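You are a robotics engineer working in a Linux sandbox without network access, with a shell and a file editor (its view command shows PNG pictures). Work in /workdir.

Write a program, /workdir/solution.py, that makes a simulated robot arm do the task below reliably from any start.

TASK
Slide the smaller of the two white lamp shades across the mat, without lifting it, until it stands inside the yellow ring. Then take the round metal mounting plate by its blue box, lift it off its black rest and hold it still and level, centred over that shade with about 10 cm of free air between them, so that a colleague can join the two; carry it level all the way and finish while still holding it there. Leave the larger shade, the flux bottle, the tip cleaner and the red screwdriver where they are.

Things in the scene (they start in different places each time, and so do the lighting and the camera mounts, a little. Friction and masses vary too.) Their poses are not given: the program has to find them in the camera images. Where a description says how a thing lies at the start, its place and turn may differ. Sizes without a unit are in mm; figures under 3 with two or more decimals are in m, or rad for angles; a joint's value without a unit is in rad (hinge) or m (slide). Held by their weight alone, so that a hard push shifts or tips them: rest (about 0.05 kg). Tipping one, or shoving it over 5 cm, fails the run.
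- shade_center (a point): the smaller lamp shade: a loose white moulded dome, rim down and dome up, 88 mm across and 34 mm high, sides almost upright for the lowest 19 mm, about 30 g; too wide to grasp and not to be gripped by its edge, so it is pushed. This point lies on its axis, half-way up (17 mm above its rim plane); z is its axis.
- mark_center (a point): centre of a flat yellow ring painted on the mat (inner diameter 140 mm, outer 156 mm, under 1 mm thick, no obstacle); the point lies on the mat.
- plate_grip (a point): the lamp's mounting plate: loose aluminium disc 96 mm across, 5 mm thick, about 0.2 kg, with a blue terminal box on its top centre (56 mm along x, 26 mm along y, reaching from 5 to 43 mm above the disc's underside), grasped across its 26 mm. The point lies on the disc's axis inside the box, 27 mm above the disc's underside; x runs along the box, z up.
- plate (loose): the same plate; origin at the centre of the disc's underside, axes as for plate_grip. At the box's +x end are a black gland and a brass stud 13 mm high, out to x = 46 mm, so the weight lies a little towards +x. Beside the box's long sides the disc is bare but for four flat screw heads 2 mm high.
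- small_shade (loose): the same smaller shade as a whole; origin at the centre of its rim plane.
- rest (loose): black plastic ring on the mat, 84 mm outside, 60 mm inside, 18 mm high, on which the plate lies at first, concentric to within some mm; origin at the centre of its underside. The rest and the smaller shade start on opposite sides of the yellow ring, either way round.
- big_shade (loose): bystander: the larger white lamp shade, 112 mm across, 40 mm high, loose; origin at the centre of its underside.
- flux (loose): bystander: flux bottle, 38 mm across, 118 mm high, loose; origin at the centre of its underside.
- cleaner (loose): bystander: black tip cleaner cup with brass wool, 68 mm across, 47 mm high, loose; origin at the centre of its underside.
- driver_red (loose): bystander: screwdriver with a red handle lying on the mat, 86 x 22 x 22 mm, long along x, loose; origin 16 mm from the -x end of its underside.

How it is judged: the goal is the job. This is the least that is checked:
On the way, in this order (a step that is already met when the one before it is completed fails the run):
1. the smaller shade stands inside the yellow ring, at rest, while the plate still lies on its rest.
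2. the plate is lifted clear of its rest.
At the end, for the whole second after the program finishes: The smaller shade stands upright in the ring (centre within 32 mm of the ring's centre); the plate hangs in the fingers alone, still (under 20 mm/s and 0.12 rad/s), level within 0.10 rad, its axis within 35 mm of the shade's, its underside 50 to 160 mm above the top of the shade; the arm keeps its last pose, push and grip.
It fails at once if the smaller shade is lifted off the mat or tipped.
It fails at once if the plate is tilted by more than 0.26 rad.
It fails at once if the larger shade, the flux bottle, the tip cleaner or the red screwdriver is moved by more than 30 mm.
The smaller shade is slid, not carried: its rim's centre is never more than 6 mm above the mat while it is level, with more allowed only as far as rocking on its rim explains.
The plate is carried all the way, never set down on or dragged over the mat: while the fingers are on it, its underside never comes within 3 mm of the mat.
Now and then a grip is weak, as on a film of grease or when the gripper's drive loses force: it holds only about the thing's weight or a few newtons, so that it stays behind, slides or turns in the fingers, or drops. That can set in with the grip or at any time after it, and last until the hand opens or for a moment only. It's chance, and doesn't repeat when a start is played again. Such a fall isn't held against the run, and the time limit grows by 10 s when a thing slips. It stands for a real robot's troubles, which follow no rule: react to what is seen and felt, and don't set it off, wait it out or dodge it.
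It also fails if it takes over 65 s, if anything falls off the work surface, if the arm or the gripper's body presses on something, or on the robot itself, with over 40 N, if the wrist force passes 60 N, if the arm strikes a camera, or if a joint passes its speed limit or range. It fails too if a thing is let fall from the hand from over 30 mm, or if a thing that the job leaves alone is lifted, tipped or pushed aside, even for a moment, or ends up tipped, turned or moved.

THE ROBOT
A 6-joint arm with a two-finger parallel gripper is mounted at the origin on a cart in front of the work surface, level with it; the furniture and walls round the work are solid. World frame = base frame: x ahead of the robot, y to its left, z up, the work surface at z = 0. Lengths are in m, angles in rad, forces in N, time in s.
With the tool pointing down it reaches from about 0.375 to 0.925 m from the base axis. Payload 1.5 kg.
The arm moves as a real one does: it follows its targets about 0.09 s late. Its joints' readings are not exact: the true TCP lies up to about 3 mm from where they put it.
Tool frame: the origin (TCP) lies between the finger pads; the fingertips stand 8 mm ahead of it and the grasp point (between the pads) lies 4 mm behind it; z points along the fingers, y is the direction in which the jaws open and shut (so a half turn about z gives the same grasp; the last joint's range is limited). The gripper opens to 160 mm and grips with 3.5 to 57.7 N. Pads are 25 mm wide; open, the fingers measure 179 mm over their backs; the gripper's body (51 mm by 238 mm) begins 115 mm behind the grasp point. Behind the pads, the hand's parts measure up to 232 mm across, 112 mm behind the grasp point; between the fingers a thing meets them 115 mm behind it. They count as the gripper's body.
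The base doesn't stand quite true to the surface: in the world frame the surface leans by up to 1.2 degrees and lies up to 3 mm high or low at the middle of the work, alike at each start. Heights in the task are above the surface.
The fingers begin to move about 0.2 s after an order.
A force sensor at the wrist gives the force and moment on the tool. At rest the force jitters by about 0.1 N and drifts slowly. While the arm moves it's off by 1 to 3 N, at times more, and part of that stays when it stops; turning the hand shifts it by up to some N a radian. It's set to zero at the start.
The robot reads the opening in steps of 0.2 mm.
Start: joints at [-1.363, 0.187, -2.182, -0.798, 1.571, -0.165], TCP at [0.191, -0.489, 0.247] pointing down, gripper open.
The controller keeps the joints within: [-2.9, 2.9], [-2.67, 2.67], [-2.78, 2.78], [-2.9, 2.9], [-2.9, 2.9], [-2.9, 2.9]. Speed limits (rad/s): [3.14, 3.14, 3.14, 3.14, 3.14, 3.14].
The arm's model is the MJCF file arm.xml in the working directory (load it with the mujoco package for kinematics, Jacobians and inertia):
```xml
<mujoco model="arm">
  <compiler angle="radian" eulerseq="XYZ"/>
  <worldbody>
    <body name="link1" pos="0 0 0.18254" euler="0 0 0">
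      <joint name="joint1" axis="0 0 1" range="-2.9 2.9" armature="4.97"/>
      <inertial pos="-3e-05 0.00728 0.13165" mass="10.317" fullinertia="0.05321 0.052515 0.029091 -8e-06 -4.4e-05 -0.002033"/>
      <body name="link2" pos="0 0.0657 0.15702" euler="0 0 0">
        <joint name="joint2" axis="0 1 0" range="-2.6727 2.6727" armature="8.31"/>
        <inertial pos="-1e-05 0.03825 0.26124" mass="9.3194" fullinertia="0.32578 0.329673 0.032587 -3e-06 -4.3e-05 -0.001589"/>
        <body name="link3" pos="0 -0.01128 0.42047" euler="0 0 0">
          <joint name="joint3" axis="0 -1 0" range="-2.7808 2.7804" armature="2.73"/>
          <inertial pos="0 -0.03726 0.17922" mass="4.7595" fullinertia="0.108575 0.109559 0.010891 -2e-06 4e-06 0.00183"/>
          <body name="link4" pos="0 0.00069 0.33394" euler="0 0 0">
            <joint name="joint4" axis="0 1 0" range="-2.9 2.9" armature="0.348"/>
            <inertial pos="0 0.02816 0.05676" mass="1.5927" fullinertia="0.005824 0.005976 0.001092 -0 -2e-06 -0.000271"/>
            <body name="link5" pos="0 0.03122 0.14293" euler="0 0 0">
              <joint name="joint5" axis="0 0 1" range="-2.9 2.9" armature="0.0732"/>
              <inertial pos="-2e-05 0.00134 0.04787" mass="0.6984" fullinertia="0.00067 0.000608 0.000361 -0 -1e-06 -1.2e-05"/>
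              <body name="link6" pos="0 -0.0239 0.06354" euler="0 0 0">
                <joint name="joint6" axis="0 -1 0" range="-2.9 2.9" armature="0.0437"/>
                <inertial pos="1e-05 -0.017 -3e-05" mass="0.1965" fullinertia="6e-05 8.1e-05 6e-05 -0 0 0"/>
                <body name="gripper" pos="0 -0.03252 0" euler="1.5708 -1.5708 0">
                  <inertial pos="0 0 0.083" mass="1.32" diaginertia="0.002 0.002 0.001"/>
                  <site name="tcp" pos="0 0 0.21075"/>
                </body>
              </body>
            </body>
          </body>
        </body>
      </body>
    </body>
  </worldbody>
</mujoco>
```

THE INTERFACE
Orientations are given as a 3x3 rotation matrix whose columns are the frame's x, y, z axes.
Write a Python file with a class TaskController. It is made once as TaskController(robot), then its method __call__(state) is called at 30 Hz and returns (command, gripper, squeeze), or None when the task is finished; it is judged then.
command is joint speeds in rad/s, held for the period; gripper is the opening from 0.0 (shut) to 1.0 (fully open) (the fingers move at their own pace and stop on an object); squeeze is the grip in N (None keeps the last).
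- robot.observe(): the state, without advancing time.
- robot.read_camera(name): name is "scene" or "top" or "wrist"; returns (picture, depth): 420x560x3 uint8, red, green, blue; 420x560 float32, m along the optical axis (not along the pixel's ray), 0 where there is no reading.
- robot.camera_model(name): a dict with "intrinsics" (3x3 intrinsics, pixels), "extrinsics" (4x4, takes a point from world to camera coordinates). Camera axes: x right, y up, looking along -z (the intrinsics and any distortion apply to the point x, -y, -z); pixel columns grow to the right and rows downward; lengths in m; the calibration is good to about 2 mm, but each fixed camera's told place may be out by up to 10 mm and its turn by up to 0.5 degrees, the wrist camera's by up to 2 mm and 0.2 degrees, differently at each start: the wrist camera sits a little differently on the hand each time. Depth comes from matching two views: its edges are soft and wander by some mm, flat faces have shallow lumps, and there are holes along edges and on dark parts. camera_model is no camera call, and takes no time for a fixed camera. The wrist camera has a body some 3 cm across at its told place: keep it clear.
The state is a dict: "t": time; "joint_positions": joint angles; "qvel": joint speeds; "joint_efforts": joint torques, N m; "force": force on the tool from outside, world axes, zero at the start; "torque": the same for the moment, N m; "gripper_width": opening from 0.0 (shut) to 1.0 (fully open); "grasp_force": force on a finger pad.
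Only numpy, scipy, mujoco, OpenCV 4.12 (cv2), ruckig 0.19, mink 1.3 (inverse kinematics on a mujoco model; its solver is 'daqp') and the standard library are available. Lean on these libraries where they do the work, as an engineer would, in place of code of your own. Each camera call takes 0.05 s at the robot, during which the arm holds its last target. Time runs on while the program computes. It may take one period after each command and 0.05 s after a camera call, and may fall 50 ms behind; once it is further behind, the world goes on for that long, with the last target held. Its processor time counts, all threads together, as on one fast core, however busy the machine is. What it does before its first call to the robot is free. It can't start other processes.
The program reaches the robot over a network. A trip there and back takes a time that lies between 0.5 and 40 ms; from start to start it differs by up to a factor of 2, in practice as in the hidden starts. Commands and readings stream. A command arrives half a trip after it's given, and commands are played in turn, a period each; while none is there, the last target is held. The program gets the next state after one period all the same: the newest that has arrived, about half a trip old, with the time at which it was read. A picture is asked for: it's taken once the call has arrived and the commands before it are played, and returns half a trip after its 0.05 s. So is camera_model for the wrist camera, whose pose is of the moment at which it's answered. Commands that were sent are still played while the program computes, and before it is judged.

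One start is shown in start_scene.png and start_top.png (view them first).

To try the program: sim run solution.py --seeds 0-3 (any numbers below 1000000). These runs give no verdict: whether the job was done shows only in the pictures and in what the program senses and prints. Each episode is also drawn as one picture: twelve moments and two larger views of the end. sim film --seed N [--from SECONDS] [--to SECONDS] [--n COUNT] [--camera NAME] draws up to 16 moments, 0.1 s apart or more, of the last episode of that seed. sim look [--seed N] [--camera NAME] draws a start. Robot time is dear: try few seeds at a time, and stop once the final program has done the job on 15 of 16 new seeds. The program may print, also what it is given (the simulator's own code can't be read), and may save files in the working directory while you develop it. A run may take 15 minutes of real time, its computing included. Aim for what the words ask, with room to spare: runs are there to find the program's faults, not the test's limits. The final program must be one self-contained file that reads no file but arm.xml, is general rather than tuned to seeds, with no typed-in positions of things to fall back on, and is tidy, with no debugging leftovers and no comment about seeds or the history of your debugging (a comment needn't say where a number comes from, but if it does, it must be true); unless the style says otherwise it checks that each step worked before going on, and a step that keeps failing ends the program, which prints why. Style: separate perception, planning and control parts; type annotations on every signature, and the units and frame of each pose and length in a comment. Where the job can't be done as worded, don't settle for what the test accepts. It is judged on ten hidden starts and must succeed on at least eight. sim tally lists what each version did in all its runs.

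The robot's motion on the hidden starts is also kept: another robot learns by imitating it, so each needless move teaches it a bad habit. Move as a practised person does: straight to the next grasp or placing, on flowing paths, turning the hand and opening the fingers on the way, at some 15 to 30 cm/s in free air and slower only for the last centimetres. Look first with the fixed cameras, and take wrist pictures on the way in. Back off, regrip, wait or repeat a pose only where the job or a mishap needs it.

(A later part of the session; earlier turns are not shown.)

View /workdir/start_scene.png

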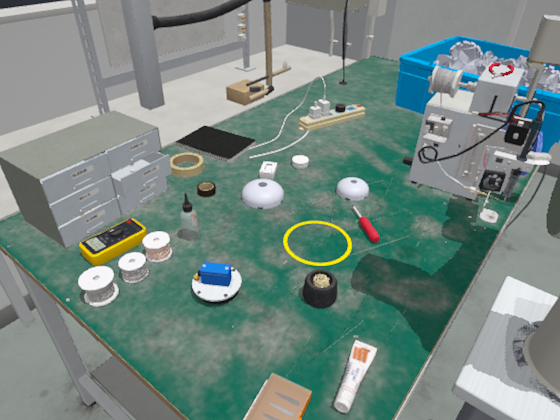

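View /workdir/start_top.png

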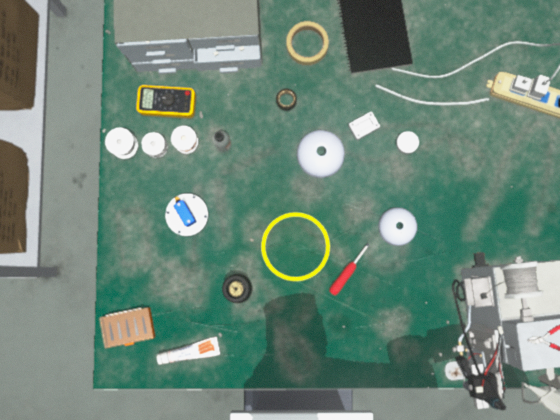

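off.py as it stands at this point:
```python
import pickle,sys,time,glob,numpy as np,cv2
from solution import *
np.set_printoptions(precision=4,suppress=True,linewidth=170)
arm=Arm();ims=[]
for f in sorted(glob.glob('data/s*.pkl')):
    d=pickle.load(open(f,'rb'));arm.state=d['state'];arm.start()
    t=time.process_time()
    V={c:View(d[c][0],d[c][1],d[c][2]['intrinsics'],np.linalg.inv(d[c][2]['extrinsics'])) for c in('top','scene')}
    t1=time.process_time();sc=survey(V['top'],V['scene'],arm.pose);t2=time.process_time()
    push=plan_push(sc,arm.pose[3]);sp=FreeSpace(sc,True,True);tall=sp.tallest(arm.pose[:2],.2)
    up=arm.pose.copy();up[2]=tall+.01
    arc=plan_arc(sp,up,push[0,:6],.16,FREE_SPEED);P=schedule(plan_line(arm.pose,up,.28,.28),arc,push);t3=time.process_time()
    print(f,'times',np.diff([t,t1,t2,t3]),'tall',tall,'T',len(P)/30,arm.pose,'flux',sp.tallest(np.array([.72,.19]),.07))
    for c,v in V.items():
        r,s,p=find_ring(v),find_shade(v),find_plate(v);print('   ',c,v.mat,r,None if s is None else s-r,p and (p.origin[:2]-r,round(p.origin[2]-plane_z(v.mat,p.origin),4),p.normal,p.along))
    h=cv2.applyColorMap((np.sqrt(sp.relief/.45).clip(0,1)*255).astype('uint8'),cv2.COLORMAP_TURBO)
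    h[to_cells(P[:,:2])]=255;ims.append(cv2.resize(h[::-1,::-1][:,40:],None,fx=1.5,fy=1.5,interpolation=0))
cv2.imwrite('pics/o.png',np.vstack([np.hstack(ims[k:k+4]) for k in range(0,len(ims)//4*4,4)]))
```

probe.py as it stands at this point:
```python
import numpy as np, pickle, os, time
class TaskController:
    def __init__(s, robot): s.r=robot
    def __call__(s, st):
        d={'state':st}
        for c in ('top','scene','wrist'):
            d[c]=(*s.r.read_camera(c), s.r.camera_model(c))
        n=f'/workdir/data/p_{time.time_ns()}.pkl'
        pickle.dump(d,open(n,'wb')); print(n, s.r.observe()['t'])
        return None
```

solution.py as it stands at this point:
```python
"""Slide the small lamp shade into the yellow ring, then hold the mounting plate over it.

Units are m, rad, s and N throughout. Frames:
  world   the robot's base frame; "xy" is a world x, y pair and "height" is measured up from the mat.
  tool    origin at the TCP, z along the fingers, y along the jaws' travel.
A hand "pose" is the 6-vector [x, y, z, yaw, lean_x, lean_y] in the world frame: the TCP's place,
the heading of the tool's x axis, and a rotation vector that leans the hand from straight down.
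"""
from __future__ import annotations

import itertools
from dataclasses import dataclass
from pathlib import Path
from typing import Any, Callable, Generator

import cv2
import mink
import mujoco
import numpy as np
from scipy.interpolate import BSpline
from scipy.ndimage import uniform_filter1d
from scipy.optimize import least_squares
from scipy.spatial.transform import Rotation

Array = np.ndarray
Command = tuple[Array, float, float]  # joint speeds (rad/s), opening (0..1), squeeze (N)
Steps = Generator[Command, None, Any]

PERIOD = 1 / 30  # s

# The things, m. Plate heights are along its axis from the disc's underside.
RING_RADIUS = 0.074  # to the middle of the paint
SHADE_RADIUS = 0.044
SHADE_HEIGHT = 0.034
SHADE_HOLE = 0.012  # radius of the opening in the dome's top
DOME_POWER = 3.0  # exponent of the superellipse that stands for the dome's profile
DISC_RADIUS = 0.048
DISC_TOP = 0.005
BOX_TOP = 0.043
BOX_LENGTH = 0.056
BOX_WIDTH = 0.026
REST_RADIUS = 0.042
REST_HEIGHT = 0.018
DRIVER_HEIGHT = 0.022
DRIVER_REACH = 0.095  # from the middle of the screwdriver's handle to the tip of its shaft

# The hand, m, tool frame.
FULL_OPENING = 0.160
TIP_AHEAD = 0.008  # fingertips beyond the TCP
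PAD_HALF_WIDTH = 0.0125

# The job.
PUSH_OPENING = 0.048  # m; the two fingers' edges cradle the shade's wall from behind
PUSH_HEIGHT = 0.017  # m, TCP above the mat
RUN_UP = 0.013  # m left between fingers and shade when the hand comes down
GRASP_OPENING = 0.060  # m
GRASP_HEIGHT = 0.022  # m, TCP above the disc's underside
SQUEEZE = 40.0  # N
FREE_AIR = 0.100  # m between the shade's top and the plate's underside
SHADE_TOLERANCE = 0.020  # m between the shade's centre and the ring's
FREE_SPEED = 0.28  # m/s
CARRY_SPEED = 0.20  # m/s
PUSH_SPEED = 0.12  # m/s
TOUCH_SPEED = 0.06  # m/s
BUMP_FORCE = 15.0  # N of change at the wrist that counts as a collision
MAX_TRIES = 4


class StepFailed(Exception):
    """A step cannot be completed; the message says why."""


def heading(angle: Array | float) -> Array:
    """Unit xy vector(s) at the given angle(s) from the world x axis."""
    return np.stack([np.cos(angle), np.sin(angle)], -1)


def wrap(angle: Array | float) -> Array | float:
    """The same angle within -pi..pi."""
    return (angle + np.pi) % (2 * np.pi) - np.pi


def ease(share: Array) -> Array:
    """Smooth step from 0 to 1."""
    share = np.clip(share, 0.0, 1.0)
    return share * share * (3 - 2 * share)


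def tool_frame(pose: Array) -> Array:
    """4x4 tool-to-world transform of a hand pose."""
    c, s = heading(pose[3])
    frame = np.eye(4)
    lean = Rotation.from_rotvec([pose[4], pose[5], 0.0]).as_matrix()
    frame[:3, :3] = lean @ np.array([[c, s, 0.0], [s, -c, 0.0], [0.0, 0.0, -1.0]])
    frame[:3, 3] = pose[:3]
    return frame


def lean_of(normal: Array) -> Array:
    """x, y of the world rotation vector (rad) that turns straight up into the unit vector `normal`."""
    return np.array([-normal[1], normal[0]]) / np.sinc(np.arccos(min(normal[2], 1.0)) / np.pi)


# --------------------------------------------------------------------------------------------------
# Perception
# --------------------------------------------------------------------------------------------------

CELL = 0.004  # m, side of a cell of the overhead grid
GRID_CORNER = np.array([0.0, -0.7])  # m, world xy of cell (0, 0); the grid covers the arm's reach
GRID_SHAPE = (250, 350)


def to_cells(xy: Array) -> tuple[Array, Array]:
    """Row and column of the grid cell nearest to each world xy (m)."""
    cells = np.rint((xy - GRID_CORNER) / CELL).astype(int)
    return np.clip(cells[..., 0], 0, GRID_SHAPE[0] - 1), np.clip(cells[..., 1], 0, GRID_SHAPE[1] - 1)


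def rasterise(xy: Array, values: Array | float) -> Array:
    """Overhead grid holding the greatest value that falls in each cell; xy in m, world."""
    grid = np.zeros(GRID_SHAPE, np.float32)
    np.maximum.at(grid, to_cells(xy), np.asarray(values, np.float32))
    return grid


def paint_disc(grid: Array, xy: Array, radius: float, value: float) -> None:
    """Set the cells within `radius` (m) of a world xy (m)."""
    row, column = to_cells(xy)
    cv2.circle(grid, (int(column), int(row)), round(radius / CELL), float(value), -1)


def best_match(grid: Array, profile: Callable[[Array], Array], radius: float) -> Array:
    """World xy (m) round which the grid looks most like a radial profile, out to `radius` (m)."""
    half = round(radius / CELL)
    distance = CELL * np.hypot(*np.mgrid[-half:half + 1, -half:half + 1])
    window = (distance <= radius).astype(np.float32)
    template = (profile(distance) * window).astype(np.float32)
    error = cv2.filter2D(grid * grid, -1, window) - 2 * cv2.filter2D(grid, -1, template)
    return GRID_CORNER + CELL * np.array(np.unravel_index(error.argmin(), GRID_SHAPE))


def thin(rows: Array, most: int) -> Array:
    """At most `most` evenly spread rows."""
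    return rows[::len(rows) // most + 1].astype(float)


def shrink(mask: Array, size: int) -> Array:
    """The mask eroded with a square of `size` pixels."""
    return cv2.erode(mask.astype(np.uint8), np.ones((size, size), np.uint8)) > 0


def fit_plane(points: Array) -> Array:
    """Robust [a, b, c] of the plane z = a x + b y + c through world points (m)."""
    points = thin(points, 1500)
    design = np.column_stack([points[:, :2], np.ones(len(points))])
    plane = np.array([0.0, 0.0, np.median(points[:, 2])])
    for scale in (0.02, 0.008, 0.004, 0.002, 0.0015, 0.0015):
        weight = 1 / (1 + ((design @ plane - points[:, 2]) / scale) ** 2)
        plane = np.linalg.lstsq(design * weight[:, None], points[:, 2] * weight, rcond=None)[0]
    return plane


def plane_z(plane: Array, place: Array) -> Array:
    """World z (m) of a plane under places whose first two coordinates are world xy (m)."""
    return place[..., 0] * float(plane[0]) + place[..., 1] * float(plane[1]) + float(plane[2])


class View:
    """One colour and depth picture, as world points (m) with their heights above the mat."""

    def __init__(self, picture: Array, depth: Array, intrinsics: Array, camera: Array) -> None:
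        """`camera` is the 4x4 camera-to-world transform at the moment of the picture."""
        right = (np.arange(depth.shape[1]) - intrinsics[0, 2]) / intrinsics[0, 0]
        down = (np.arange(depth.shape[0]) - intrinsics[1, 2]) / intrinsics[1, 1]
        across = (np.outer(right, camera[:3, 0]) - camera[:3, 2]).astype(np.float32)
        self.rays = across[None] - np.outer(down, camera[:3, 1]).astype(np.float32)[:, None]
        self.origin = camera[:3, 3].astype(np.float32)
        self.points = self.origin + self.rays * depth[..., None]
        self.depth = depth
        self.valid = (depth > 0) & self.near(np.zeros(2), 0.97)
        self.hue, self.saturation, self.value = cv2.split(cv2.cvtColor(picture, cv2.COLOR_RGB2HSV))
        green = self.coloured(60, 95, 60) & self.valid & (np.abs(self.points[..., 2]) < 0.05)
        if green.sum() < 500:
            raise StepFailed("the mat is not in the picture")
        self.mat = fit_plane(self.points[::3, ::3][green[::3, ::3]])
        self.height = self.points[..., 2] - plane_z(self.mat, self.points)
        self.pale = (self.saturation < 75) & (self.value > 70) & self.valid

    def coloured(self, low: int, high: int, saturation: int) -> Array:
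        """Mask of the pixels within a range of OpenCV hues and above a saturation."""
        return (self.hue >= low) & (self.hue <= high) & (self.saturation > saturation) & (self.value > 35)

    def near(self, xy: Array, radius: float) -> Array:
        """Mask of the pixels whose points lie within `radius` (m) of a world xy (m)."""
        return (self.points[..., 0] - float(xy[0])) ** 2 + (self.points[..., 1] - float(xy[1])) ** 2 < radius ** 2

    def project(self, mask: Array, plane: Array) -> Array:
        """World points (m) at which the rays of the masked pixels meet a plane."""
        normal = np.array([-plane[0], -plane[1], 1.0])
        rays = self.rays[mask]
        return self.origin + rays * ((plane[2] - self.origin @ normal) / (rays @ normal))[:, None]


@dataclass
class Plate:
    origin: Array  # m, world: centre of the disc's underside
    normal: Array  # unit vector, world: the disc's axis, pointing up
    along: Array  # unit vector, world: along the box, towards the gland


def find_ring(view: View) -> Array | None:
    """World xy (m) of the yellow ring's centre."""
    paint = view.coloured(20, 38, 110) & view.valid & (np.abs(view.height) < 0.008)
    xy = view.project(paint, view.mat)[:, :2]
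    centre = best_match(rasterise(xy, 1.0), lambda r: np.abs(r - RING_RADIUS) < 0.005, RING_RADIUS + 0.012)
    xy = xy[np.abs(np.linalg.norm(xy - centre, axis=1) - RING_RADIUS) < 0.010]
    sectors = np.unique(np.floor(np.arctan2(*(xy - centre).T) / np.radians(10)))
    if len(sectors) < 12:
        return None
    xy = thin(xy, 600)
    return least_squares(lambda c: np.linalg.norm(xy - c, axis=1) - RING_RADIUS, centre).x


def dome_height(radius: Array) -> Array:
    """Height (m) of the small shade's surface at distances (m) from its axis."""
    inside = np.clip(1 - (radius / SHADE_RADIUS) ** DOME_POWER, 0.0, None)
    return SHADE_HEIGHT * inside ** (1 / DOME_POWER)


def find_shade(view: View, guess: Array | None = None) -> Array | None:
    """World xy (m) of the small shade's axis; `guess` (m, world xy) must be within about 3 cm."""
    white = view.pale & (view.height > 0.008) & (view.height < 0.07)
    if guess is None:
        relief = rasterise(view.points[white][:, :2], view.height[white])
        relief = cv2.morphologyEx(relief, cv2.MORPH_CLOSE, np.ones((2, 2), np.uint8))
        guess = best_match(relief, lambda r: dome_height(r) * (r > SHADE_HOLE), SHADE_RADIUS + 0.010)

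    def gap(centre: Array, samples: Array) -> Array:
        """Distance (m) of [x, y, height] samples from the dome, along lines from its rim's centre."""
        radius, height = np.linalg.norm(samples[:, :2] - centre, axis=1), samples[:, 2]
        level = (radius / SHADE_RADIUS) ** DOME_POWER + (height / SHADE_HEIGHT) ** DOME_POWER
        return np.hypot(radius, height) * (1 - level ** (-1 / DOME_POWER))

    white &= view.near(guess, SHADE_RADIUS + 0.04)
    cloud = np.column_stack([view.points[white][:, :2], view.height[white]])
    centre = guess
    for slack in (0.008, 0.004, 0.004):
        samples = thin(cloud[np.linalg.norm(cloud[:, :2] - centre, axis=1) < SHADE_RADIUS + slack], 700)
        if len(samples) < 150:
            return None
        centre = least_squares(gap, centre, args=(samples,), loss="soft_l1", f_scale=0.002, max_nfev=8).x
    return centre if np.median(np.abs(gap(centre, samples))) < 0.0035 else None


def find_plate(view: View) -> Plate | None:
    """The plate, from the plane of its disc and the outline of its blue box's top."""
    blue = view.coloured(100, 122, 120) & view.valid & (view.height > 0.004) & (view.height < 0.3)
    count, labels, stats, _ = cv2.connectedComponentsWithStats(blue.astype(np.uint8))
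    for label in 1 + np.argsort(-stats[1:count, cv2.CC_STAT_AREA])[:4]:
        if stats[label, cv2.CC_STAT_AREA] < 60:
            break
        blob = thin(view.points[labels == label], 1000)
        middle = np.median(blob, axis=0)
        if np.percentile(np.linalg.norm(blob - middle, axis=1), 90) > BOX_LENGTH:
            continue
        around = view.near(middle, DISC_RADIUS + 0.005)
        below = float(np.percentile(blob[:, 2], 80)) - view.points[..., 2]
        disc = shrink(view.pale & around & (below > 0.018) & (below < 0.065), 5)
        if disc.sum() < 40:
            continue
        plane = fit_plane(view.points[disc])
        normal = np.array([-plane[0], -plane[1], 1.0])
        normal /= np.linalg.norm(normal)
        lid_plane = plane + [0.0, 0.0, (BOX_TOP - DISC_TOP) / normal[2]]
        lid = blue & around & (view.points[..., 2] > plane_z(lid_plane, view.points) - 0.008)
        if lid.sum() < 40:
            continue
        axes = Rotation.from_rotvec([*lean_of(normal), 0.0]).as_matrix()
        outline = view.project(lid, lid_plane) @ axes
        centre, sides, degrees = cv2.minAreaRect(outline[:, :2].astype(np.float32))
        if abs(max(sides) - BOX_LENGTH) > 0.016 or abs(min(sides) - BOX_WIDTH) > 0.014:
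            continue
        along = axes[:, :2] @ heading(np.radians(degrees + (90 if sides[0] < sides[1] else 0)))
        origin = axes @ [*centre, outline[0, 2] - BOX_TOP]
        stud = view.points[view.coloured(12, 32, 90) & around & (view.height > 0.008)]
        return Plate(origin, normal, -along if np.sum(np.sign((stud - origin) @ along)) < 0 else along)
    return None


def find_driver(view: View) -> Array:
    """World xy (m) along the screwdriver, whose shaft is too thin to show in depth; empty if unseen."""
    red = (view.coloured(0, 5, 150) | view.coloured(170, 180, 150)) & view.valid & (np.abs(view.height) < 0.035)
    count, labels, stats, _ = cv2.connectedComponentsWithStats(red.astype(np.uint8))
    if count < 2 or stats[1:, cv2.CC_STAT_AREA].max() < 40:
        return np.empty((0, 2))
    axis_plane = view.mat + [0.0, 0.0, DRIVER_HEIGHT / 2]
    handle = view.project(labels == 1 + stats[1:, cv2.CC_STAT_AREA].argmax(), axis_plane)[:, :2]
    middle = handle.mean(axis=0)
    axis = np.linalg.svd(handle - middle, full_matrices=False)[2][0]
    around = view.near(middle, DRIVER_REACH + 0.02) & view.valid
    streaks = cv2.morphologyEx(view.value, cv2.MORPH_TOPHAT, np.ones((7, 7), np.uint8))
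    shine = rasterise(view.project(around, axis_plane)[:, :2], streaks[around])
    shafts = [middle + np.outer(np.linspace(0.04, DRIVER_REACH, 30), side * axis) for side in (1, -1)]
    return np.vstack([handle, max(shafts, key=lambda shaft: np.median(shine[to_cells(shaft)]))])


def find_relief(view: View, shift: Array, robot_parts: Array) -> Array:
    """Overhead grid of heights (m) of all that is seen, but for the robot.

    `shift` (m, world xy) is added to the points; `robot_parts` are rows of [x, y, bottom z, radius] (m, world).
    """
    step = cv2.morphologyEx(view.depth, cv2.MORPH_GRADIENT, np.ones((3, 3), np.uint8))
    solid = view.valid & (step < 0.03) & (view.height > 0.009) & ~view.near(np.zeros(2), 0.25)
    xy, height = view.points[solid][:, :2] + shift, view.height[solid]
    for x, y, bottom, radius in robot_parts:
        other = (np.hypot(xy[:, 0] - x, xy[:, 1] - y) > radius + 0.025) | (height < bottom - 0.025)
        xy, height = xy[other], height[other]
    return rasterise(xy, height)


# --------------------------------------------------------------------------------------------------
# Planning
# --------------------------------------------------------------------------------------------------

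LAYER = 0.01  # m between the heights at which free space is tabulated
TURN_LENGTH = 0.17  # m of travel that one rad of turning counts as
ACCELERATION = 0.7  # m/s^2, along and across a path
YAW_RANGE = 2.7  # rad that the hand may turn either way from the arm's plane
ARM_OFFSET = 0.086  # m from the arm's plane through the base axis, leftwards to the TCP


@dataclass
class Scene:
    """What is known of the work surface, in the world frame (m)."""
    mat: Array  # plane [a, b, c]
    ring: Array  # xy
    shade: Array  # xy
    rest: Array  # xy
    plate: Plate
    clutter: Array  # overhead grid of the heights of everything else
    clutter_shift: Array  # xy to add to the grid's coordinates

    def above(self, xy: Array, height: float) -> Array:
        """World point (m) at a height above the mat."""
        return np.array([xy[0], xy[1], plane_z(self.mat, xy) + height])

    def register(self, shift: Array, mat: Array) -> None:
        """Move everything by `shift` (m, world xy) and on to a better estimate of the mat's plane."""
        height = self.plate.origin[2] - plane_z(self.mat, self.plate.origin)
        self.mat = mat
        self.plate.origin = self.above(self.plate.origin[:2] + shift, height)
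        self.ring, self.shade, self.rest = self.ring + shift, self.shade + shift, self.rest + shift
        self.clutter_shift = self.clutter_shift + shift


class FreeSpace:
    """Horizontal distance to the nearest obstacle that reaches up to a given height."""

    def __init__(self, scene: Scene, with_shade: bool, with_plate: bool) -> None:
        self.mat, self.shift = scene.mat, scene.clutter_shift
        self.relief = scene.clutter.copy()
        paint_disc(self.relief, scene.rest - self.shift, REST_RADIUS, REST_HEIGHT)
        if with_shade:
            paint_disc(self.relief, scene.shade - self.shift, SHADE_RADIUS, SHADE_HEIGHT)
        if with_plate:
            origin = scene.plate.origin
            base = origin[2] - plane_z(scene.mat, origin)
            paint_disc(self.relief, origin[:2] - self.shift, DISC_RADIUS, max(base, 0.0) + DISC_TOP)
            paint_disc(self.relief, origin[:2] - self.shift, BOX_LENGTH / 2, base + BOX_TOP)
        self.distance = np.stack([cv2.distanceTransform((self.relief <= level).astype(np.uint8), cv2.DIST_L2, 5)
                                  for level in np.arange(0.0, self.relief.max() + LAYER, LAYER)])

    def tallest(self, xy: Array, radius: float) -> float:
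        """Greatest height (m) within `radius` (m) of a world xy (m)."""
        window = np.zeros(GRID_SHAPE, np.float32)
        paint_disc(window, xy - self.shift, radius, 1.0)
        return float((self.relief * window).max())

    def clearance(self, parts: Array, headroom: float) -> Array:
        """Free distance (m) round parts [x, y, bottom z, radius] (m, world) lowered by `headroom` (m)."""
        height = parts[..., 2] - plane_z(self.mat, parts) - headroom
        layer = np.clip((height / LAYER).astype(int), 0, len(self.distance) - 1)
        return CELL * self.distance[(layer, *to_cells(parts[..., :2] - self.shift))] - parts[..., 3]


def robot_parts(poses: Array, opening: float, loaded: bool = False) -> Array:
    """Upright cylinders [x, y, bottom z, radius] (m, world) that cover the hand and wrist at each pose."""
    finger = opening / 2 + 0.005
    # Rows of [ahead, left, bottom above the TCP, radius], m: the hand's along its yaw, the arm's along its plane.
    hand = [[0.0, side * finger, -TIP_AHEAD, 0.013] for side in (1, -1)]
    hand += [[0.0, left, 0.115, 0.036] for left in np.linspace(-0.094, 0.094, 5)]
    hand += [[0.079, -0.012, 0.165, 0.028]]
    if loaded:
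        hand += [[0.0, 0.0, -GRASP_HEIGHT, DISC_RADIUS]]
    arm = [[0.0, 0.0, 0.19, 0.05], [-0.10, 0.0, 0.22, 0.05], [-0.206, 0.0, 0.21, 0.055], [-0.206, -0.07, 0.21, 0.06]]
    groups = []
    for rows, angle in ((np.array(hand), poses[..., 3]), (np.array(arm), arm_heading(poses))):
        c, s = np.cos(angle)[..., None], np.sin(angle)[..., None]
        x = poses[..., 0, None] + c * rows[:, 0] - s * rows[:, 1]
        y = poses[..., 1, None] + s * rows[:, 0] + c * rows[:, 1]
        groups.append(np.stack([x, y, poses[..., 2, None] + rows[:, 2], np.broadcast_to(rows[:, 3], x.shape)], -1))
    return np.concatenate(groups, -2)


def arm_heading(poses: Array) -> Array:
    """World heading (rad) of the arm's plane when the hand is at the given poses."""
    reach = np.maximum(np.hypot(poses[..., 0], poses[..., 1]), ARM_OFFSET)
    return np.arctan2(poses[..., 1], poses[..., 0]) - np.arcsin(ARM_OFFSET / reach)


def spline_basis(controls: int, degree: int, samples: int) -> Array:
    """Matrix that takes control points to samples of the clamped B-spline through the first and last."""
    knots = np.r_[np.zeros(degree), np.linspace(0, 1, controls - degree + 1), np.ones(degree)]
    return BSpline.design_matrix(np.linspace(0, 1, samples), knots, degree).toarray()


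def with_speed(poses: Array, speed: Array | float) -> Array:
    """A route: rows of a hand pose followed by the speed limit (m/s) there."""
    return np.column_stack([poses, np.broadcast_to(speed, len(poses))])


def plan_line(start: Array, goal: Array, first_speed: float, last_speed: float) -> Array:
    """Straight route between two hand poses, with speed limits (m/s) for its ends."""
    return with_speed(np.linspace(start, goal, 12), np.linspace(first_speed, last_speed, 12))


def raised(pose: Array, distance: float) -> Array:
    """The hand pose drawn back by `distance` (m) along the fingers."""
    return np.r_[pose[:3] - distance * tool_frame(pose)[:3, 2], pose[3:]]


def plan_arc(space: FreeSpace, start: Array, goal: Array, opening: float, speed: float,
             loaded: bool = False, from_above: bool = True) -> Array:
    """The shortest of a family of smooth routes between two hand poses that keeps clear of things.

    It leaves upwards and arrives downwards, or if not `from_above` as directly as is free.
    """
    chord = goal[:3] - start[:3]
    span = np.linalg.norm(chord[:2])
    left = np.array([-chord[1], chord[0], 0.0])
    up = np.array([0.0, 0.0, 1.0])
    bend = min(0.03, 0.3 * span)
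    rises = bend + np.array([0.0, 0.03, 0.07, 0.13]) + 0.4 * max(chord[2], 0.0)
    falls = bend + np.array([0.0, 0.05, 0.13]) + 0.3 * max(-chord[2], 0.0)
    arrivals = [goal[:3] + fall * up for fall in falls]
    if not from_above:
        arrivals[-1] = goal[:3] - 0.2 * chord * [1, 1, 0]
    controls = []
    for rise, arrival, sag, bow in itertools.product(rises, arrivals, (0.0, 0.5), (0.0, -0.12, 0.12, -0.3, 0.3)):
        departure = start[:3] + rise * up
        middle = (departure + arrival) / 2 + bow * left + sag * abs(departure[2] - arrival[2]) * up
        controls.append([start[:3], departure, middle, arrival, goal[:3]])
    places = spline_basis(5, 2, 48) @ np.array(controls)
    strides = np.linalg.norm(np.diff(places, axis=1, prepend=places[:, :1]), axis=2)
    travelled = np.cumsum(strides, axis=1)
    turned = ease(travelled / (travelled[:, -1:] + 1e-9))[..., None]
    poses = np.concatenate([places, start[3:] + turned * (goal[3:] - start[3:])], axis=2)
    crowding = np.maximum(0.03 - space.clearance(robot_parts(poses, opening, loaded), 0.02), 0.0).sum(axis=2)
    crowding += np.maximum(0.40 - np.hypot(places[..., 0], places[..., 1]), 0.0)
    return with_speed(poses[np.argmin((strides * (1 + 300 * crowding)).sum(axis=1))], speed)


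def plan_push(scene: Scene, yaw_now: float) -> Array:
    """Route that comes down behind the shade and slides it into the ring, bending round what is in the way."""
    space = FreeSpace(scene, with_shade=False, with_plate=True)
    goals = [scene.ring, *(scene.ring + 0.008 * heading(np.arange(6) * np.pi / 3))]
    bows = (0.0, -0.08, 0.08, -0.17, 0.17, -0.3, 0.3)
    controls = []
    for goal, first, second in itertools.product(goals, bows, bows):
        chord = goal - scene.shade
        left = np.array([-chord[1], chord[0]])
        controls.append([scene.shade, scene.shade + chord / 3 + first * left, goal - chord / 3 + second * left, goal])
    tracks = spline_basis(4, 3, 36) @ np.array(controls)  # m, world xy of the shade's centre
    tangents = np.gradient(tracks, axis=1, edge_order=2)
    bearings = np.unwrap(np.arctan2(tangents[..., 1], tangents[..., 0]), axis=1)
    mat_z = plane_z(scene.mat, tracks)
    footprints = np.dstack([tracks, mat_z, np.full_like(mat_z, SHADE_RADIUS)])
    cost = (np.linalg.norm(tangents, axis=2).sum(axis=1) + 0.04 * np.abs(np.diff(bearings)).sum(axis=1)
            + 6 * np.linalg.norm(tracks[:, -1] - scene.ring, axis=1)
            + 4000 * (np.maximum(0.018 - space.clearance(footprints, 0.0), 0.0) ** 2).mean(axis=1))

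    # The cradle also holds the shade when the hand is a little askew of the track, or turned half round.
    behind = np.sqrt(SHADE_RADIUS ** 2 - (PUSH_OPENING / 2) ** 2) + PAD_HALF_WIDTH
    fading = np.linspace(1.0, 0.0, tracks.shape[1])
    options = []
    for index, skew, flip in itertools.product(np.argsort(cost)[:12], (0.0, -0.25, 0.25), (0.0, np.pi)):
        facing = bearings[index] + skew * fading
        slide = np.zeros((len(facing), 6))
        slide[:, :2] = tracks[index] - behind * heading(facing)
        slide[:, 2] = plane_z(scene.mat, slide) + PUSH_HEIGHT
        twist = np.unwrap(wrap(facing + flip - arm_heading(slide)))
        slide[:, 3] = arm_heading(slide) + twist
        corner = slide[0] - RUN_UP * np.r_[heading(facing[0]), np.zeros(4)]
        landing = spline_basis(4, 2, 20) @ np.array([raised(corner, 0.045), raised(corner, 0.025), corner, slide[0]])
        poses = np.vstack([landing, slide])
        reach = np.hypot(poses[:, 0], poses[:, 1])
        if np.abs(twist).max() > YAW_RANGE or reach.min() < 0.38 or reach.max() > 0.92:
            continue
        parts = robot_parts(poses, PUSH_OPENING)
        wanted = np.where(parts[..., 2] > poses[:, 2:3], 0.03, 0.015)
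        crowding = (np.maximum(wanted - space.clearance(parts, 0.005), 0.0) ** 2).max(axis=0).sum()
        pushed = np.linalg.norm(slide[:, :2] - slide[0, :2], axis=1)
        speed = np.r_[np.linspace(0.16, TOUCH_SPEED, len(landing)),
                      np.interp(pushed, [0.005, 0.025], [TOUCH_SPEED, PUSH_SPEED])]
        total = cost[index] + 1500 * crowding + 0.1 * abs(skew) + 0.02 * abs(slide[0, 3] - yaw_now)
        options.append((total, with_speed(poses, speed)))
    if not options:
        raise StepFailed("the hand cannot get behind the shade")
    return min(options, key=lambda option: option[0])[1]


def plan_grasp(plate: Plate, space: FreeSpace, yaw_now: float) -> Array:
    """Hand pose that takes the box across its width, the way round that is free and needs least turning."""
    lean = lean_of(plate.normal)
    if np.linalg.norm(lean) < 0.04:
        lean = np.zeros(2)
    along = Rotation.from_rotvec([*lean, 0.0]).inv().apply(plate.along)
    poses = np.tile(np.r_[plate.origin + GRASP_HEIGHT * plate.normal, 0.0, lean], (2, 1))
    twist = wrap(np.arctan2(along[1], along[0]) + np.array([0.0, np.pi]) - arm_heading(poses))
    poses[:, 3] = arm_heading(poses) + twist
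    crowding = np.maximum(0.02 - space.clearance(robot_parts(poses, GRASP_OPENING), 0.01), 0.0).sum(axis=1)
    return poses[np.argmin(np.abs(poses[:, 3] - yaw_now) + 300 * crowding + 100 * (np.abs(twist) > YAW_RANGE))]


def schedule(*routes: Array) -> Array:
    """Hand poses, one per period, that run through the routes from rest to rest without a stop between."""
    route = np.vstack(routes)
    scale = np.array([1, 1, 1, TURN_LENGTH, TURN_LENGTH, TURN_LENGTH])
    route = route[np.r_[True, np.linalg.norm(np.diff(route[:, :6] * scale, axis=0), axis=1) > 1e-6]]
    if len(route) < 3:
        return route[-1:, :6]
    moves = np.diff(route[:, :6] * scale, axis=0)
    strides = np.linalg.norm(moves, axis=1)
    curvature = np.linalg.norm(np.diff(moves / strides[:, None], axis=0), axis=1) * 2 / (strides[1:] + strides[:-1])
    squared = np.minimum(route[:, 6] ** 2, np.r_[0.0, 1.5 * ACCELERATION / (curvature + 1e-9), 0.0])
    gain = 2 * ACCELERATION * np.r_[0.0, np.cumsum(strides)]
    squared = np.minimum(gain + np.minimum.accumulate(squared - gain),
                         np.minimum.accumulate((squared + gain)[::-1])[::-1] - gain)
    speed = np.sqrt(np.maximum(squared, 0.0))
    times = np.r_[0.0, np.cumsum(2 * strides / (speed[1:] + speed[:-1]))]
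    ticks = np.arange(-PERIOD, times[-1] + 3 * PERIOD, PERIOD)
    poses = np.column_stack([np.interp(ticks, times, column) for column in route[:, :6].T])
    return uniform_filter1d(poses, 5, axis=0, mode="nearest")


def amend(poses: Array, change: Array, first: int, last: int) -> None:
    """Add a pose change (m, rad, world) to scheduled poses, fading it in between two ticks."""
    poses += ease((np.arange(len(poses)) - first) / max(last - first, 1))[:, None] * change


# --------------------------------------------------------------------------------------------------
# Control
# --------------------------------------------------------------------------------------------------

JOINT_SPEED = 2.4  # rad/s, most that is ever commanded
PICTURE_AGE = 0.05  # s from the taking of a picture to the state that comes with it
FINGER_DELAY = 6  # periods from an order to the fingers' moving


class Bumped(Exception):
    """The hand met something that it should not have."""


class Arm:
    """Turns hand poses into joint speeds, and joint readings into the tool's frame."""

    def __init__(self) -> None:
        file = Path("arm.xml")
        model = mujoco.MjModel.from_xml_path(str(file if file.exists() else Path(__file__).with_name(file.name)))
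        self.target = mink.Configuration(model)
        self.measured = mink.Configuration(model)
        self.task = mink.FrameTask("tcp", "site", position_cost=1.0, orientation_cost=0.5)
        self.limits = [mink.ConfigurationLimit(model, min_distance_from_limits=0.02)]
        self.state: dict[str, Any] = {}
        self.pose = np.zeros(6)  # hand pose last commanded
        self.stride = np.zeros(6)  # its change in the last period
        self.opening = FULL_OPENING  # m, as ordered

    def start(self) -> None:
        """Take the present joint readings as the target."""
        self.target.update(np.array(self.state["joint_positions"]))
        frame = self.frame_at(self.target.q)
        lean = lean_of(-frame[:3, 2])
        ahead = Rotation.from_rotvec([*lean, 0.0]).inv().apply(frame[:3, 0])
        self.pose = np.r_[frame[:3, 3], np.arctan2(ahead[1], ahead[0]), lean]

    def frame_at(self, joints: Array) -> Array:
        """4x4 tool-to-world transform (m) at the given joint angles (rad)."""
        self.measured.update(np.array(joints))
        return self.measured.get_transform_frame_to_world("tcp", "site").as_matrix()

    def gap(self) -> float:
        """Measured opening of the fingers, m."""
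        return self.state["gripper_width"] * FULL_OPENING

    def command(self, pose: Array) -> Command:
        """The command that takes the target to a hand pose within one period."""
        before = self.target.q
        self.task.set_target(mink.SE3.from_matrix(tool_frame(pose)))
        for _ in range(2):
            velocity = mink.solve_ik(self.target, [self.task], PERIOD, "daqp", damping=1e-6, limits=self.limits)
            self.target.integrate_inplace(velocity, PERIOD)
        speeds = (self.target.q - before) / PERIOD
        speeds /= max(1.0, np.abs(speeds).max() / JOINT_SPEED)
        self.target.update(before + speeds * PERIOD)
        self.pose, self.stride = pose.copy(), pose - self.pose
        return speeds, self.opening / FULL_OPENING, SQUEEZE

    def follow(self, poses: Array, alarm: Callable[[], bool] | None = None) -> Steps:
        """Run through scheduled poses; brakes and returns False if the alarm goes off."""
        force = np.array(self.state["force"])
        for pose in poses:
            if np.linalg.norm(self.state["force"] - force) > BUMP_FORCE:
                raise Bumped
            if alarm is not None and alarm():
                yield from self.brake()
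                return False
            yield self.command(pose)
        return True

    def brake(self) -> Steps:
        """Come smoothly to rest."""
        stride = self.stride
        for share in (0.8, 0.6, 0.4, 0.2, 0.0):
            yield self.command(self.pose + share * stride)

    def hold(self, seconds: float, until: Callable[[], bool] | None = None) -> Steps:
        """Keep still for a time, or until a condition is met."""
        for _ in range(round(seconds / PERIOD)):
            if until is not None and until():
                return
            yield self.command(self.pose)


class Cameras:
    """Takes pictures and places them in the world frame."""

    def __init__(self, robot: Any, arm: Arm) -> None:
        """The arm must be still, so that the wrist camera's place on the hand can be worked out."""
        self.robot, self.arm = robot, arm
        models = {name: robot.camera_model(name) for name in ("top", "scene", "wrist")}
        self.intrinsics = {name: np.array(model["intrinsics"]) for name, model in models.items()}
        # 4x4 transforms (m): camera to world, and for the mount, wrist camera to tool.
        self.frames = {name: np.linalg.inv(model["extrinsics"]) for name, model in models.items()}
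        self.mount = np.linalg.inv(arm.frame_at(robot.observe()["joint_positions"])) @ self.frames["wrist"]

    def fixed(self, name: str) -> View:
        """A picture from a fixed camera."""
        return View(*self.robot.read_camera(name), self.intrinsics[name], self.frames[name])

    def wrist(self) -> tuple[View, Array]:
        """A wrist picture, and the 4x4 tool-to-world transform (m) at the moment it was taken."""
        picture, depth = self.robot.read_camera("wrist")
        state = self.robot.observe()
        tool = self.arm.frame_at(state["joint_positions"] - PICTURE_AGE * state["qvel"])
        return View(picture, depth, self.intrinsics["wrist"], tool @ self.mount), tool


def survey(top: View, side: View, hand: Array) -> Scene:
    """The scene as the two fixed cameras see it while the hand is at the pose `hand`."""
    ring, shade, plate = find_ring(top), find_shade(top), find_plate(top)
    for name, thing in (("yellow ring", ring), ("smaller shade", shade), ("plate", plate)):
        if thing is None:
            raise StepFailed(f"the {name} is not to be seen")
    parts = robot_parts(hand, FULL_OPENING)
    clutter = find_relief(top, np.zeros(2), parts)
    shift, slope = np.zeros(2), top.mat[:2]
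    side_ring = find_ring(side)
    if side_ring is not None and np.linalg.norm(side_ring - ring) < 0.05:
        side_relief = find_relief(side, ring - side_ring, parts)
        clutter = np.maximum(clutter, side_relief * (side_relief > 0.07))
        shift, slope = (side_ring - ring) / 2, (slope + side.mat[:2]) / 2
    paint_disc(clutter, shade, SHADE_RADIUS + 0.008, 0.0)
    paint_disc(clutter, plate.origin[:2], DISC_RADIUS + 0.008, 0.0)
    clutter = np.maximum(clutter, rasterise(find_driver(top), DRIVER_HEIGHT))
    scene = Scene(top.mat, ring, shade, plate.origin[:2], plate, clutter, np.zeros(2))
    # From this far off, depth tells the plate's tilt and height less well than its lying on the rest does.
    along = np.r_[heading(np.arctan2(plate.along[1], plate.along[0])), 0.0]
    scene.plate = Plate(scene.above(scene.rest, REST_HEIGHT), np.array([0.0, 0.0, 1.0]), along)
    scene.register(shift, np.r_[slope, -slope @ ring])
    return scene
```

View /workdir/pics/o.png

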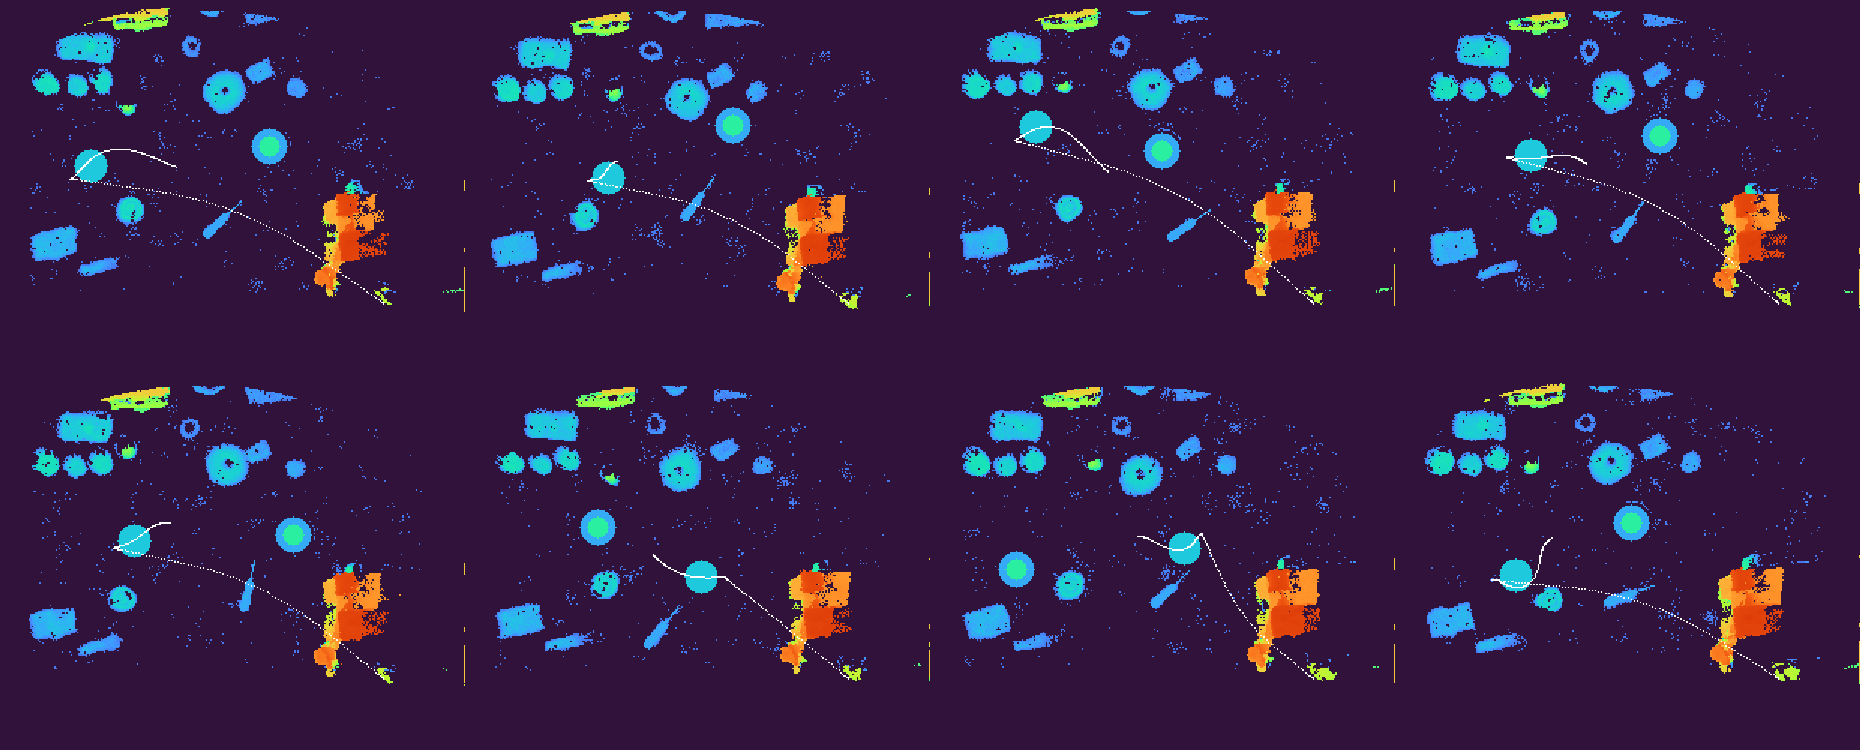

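```bash
cd /workdir; python - <<'E'
s=open('solution.py').read()
s=s.replace('''    solid = view.valid & (step < 0.03) & (view.height > 0.009) & ~view.near(np.zeros(2), 0.25)
''','''    proud = view.valid & (view.height > 0.009) & ~view.coloured(60, 95, 60)
    proud = cv2.medianBlur(proud.astype(np.uint8), 5) > 0
    solid = proud & view.valid & (step < 0.04) & ~view.near(np.zeros(2), 0.25)
''')
s=s.replace('''    clutter = np.maximum(clutter, rasterise(find_driver(top), DRIVER_HEIGHT))
''','''    clutter = np.maximum(clutter, rasterise(find_driver(top), DRIVER_HEIGHT))
    # Depth misses the bottle's thin nozzle, so whatever may be the bottle is given its full height.
    bottle = cv2.dilate((clutter > 0.07).astype(np.float32), np.ones((3, 3), np.uint8))
    clutter = np.maximum(clutter, FLUX_HEIGHT * bottle)
''')
s=s.replace("DRIVER_HEIGHT = 0.022\n","FLUX_HEIGHT = 0.118\nDRIVER_HEIGHT = 0.022\n")
i=s.index('def survey(');sv=s[i:];s=s[:i]
j=s.index('@dataclass\nclass Scene');k=s.index('class FreeSpace');sc=s[j:k];s=s[:j]+s[k:]
m='# '+'-'*98+'\n# Planning'
s=s.replace(m,sc+sv+'\n\n'+m)
s+='''class TaskController:
    """The job, step by step; each step is checked before the next begins."""

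    def __init__(self, robot: Any) -> None:
        self.robot = robot
        self.arm = Arm()
        self.cameras: Cameras
        self.scene: Scene
        self.steps = self.run()

    def __call__(self, state: dict[str, Any]) -> Command | None:
        self.arm.state = state
        try:
            return next(self.steps, None)
        except StepFailed as reason:
            print(f"Stopped at {state['t']:.1f} s: {reason}.")
            return None

    def say(self, message: str) -> None:
        """Print a line of the log."""
        print(f"{self.arm.state['t']:5.1f} s  {message}")

    def run(self) -> Steps:
        """The whole job."""
        self.arm.start()
        self.cameras = Cameras(self.robot, self.arm)
        self.scene = survey(self.cameras.fixed("top"), self.cameras.fixed("scene"), self.arm.pose)
        yield from self.slide_shade()
        yield from self.grasp_plate()
        yield from self.present_plate()

    def slide_shade(self) -> Steps:
        arm, scene = self.arm, self.scene
        push = plan_push(scene, arm.pose[3])
        space = FreeSpace(scene, with_shade=True, with_plate=True)
        clear = arm.pose.copy()
        clear[2] = max(clear[2], space.tallest(clear[:2], 0.2) + TIP_AHEAD)
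        poses = schedule(plan_line(arm.pose, clear, FREE_SPEED, FREE_SPEED),
                         plan_arc(space, clear, push[0, :6], arm.opening, FREE_SPEED), push)
        height = poses[:, 2] - plane_z(scene.mat, poses)
        out = np.argmax(poses[:, 2] >= clear[2])
        look, low = np.flatnonzero(height > 0.11)[-1], np.flatnonzero(height > 0.045)[-1]
        yield from arm.follow(poses[:out])
        arm.opening = PUSH_OPENING
        yield from arm.follow(poses[out:look])
        view, _ = self.cameras.wrist()
        shade = find_shade(view, scene.shade)
        shift = shade - scene.shade
        self.say(f"shift {shift} {view.mat} {scene.mat}")
        change = np.zeros_like(poses)
        change[:, :2], change[:, 2] = shift, plane_z(view.mat - scene.mat, poses)
        amend(poses, change, look, low)
        scene.register(shift, view.mat)
        yield from arm.follow(poses[look:])
        yield from arm.hold(0.07)
        view, _ = self.cameras.wrist()
        shade, ring = find_shade(view, scene.ring), find_ring(view)
        self.say(f"shade {shade} ring {ring} {scene.ring} {view.mat}")
        scene.shade = shade

    def grasp_plate(self) -> Steps:
        arm, scene = self.arm, self.scene
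        goal = plan_grasp(scene.plate, FreeSpace(scene, with_shade=True, with_plate=False), arm.pose[3])
        space = FreeSpace(scene, with_shade=True, with_plate=True)
        away = arm.pose[:2] - scene.shade
        clear = raised(arm.pose, 0.03)
        clear[:2] += 0.006 * away / np.linalg.norm(away)
        hover = raised(goal, 0.04)
        poses = schedule(plan_line(arm.pose, clear, 0.15, FREE_SPEED),
                         plan_arc(space, clear, hover, GRASP_OPENING, FREE_SPEED), plan_line(hover, goal, 0.16, TOUCH_SPEED))
        left = np.linalg.norm(poses[:, :3] - goal[:3], axis=1)
        look, low = np.flatnonzero(left > 0.08)[-1], np.flatnonzero(left > 0.033)[-1]
        arm.opening = GRASP_OPENING
        yield from arm.follow(poses[:look])
        view, _ = self.cameras.wrist()
        plate = find_plate(view)
        self.say(f"plate {plate} {scene.plate} {low - look}")
        scene.plate = plate
        amend(poses, plan_grasp(plate, space, goal[3]) - goal, look, low)
        yield from arm.follow(poses[look:-3])
        arm.opening = 0.0
        yield from arm.follow(poses[-3:])
        yield from arm.hold(1.5, lambda: arm.state["grasp_force"] > 0.7 * SQUEEZE)
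        self.say(f"grip {arm.gap()} {arm.state['grasp_force']}")

    def present_plate(self) -> Steps:
        arm, scene = self.arm, self.scene
        self.cameras.wrist()
        space = FreeSpace(scene, with_shade=True, with_plate=False)
        clear = raised(arm.pose, 0.02)
        goal = np.r_[scene.above(scene.shade, SHADE_HEIGHT + FREE_AIR + GRASP_HEIGHT), arm.pose[3:]]
        poses = schedule(plan_line(arm.pose, clear, TOUCH_SPEED, 0.12), plan_arc(space, clear, goal, BOX_WIDTH, CARRY_SPEED, True, False))
        yield from arm.follow(poses)
        self.cameras.wrist()
        yield from arm.hold(0.5)
        self.cameras.wrist()
        self.cameras.fixed("scene")
        print(self.cameras.mount, Cameras(self.robot, arm).mount)
'''
open('solution.py','w').write(s)
E
cat > tail.py <<'E'

import pickle, time
np.set_printoptions(precision=4,suppress=True,linewidth=200)
class Spy:
    def __init__(s,r): s.r=r; s.pics=[]
    def observe(s): return s.r.observe()
    def camera_model(s,n): return s.r.camera_model(n)
    def read_camera(s,n):
        o=s.r.read_camera(n); s.pics.append((n,*o,s.r.observe())); return o
Base=TaskController
class TaskController(Base):
    def __init__(s,r): s.spy=Spy(r); s.log=[]; super().__init__(s.spy)
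    def __call__(s,st):
        try: c=super().__call__(st)
        except Exception:
            import traceback; print(traceback.format_exc()); c=None
        if c is not None and 'tamper' in globals(): c=tamper(s,st,c)
        s.log.append((st,c,s.arm.pose.copy(),s.arm.target.q))
        if c is None:
            if 'tamper' not in globals(): s.spy.read_camera('scene')
            n=f'/workdir/data/r_{time.time_ns()}.pkl'
            pickle.dump(dict(log=s.log,pics=s.spy.pics,K=s.cameras.intrinsics,F=s.cameras.frames,mount=s.cameras.mount),open(n,'wb')); print('DUMP',n)
        return c
E
cat > dev.sh <<'E'
cat solution.py tail.py $2 > dev.py; sim run dev.py --seeds $1 > out.txt; grep -v DUMP out.txt
awk '/^seed/{s=$2;sub(":","",s)} /DUMP/{system("mv "$2" data/r"s".pkl")}' out.txt
E
python off.py >/dev/null; bash dev.sh 5-7
```

View /workdir/pics/o.png

```text
seed 5: ran (12.69 s, 0.23 s of it while the program computed)
  peaks (forces smoothed over 0.04 s; joint_speed as a share of its limit): {'wrist_N': 6.44, 'joint_speed': 0.39}
  printed:
      3.0 s  shift [-0.0034  0.0012] [-0.0171 -0.002   0.0116] [-0.0213 -0.0028  0.0122]
      5.8 s  shade [0.5696 0.0573] ring [0.5631 0.0609] [0.5652 0.0626] [-0.024   0.0016  0.0132]
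      7.8 s  plate Plate(origin=array([0.5914, 0.1812, 0.0183]), normal=array([0.0208, 0.0014, 0.9998]), along=array([ 0.8527, -0.5221, -0.017 ])) Plate(origin=array([0.5916, 0.1856, 0.0191]), normal=array([0., 0., 1.]), along=array([ 0.8422, -0.5392,  0.    ])) 7
      8.9 s  grip 0.025862465616404103 40.00865399837494
    [[ 0.0002  0.9685  0.2492  0.0786]
     [ 1.      0.     -0.0009  0.012 ]
     [-0.0009  0.2492 -0.9685 -0.1915]
     [ 0.      0.      0.      1.    ]] [[ 0.0001  0.9685  0.2492  0.0787]
     [ 1.      0.0001 -0.001   0.012 ]
     [-0.001   0.2492 -0.9685 -0.1915]
     [ 0.      0.      0.      1.    ]]
seed 6: ran (13.52 s, 0.24 s of it while the program computed)
  peaks (forces smoothed over 0.04 s; joint_speed as a share of its limit): {'wrist_N': 6.73, 'joint_speed': 0.29}
  printed:
      3.1 s  shift [-0.0026 -0.0004] [-0.0154 -0.0013  0.0079] [-0.0173 -0.0023  0.0094]
      5.5 s  shade [0.5484 0.0178] ring [0.5422 0.0203] [0.5442 0.0211] [-0.0224  0.0023  0.0135]
      7.9 s  plate Plate(origin=array([0.485 , 0.3111, 0.0217]), normal=array([ 0.0187, -0.0027,  0.9998]), along=array([ 0.693 , -0.7207, -0.0149])) Plate(origin=array([0.4814, 0.3119, 0.0181]), normal=array([0., 0., 1.]), along=array([ 0.7359, -0.6771,  0.    ])) 7
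      9.0 s  grip 0.026064516129032263 39.9282842874527
    [[ 0.0001  0.9685  0.2492  0.0786]
     [ 1.      0.0001 -0.0009  0.012 ]
     [-0.0009  0.2492 -0.9685 -0.1915]
     [ 0.      0.      0.      1.    ]] [[ 0.0002  0.9684  0.2492  0.0786]
     [ 1.      0.     -0.001   0.012 ]
     [-0.0009  0.2492 -0.9684 -0.1915]
     [ 0.      0.      0.      1.    ]]
seed 7: ran (13.92 s, 0.23 s of it while the program computed)
  peaks (forces smoothed over 0.04 s; joint_speed as a share of its limit): {'wrist_N': 5.87, 'joint_speed': 0.29}
  printed:
      4.3 s  shift [0.0042 0.0022] [-0.0197  0.0005  0.0128] [-0.0173  0.0011  0.0095]
      6.9 s  shade [0.5558 0.0801] ring [0.5502 0.07  ] [0.5526 0.0731] [-0.0251  0.0013  0.0143]
      8.8 s  plate Plate(origin=array([ 0.6058, -0.0944,  0.0186]), normal=array([ 0.0214, -0.006 ,  0.9998]), along=array([-0.0325, -0.9995, -0.0053])) Plate(origin=array([ 0.6089, -0.091 ,  0.0188]), normal=array([0., 0., 1.]), along=array([0.0174, 0.9998, 0.    ])) 7
      9.9 s  grip 0.026064516129032263 39.96662735939026
    [[ 0.0002  0.9685  0.2492  0.0786]
     [ 1.      0.0001 -0.0009  0.012 ]
     [-0.0009  0.2492 -0.9685 -0.1915]
     [ 0.      0.      0.      1.    ]] [[ 0.0001  0.9685  0.2492  0.0787]
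     [ 1.      0.0001 -0.0009  0.012 ]
     [-0.0009  0.2492 -0.9685 -0.1915]
     [ 0.      0.      0.      1.    ]]
seed 5 drawn, picture: /workdir/pics/film_11_5.png
seed 6 drawn, picture: /workdir/pics/film_11_6.png
seed 7 drawn, picture: /workdir/pics/film_11_7.png
3 run
```

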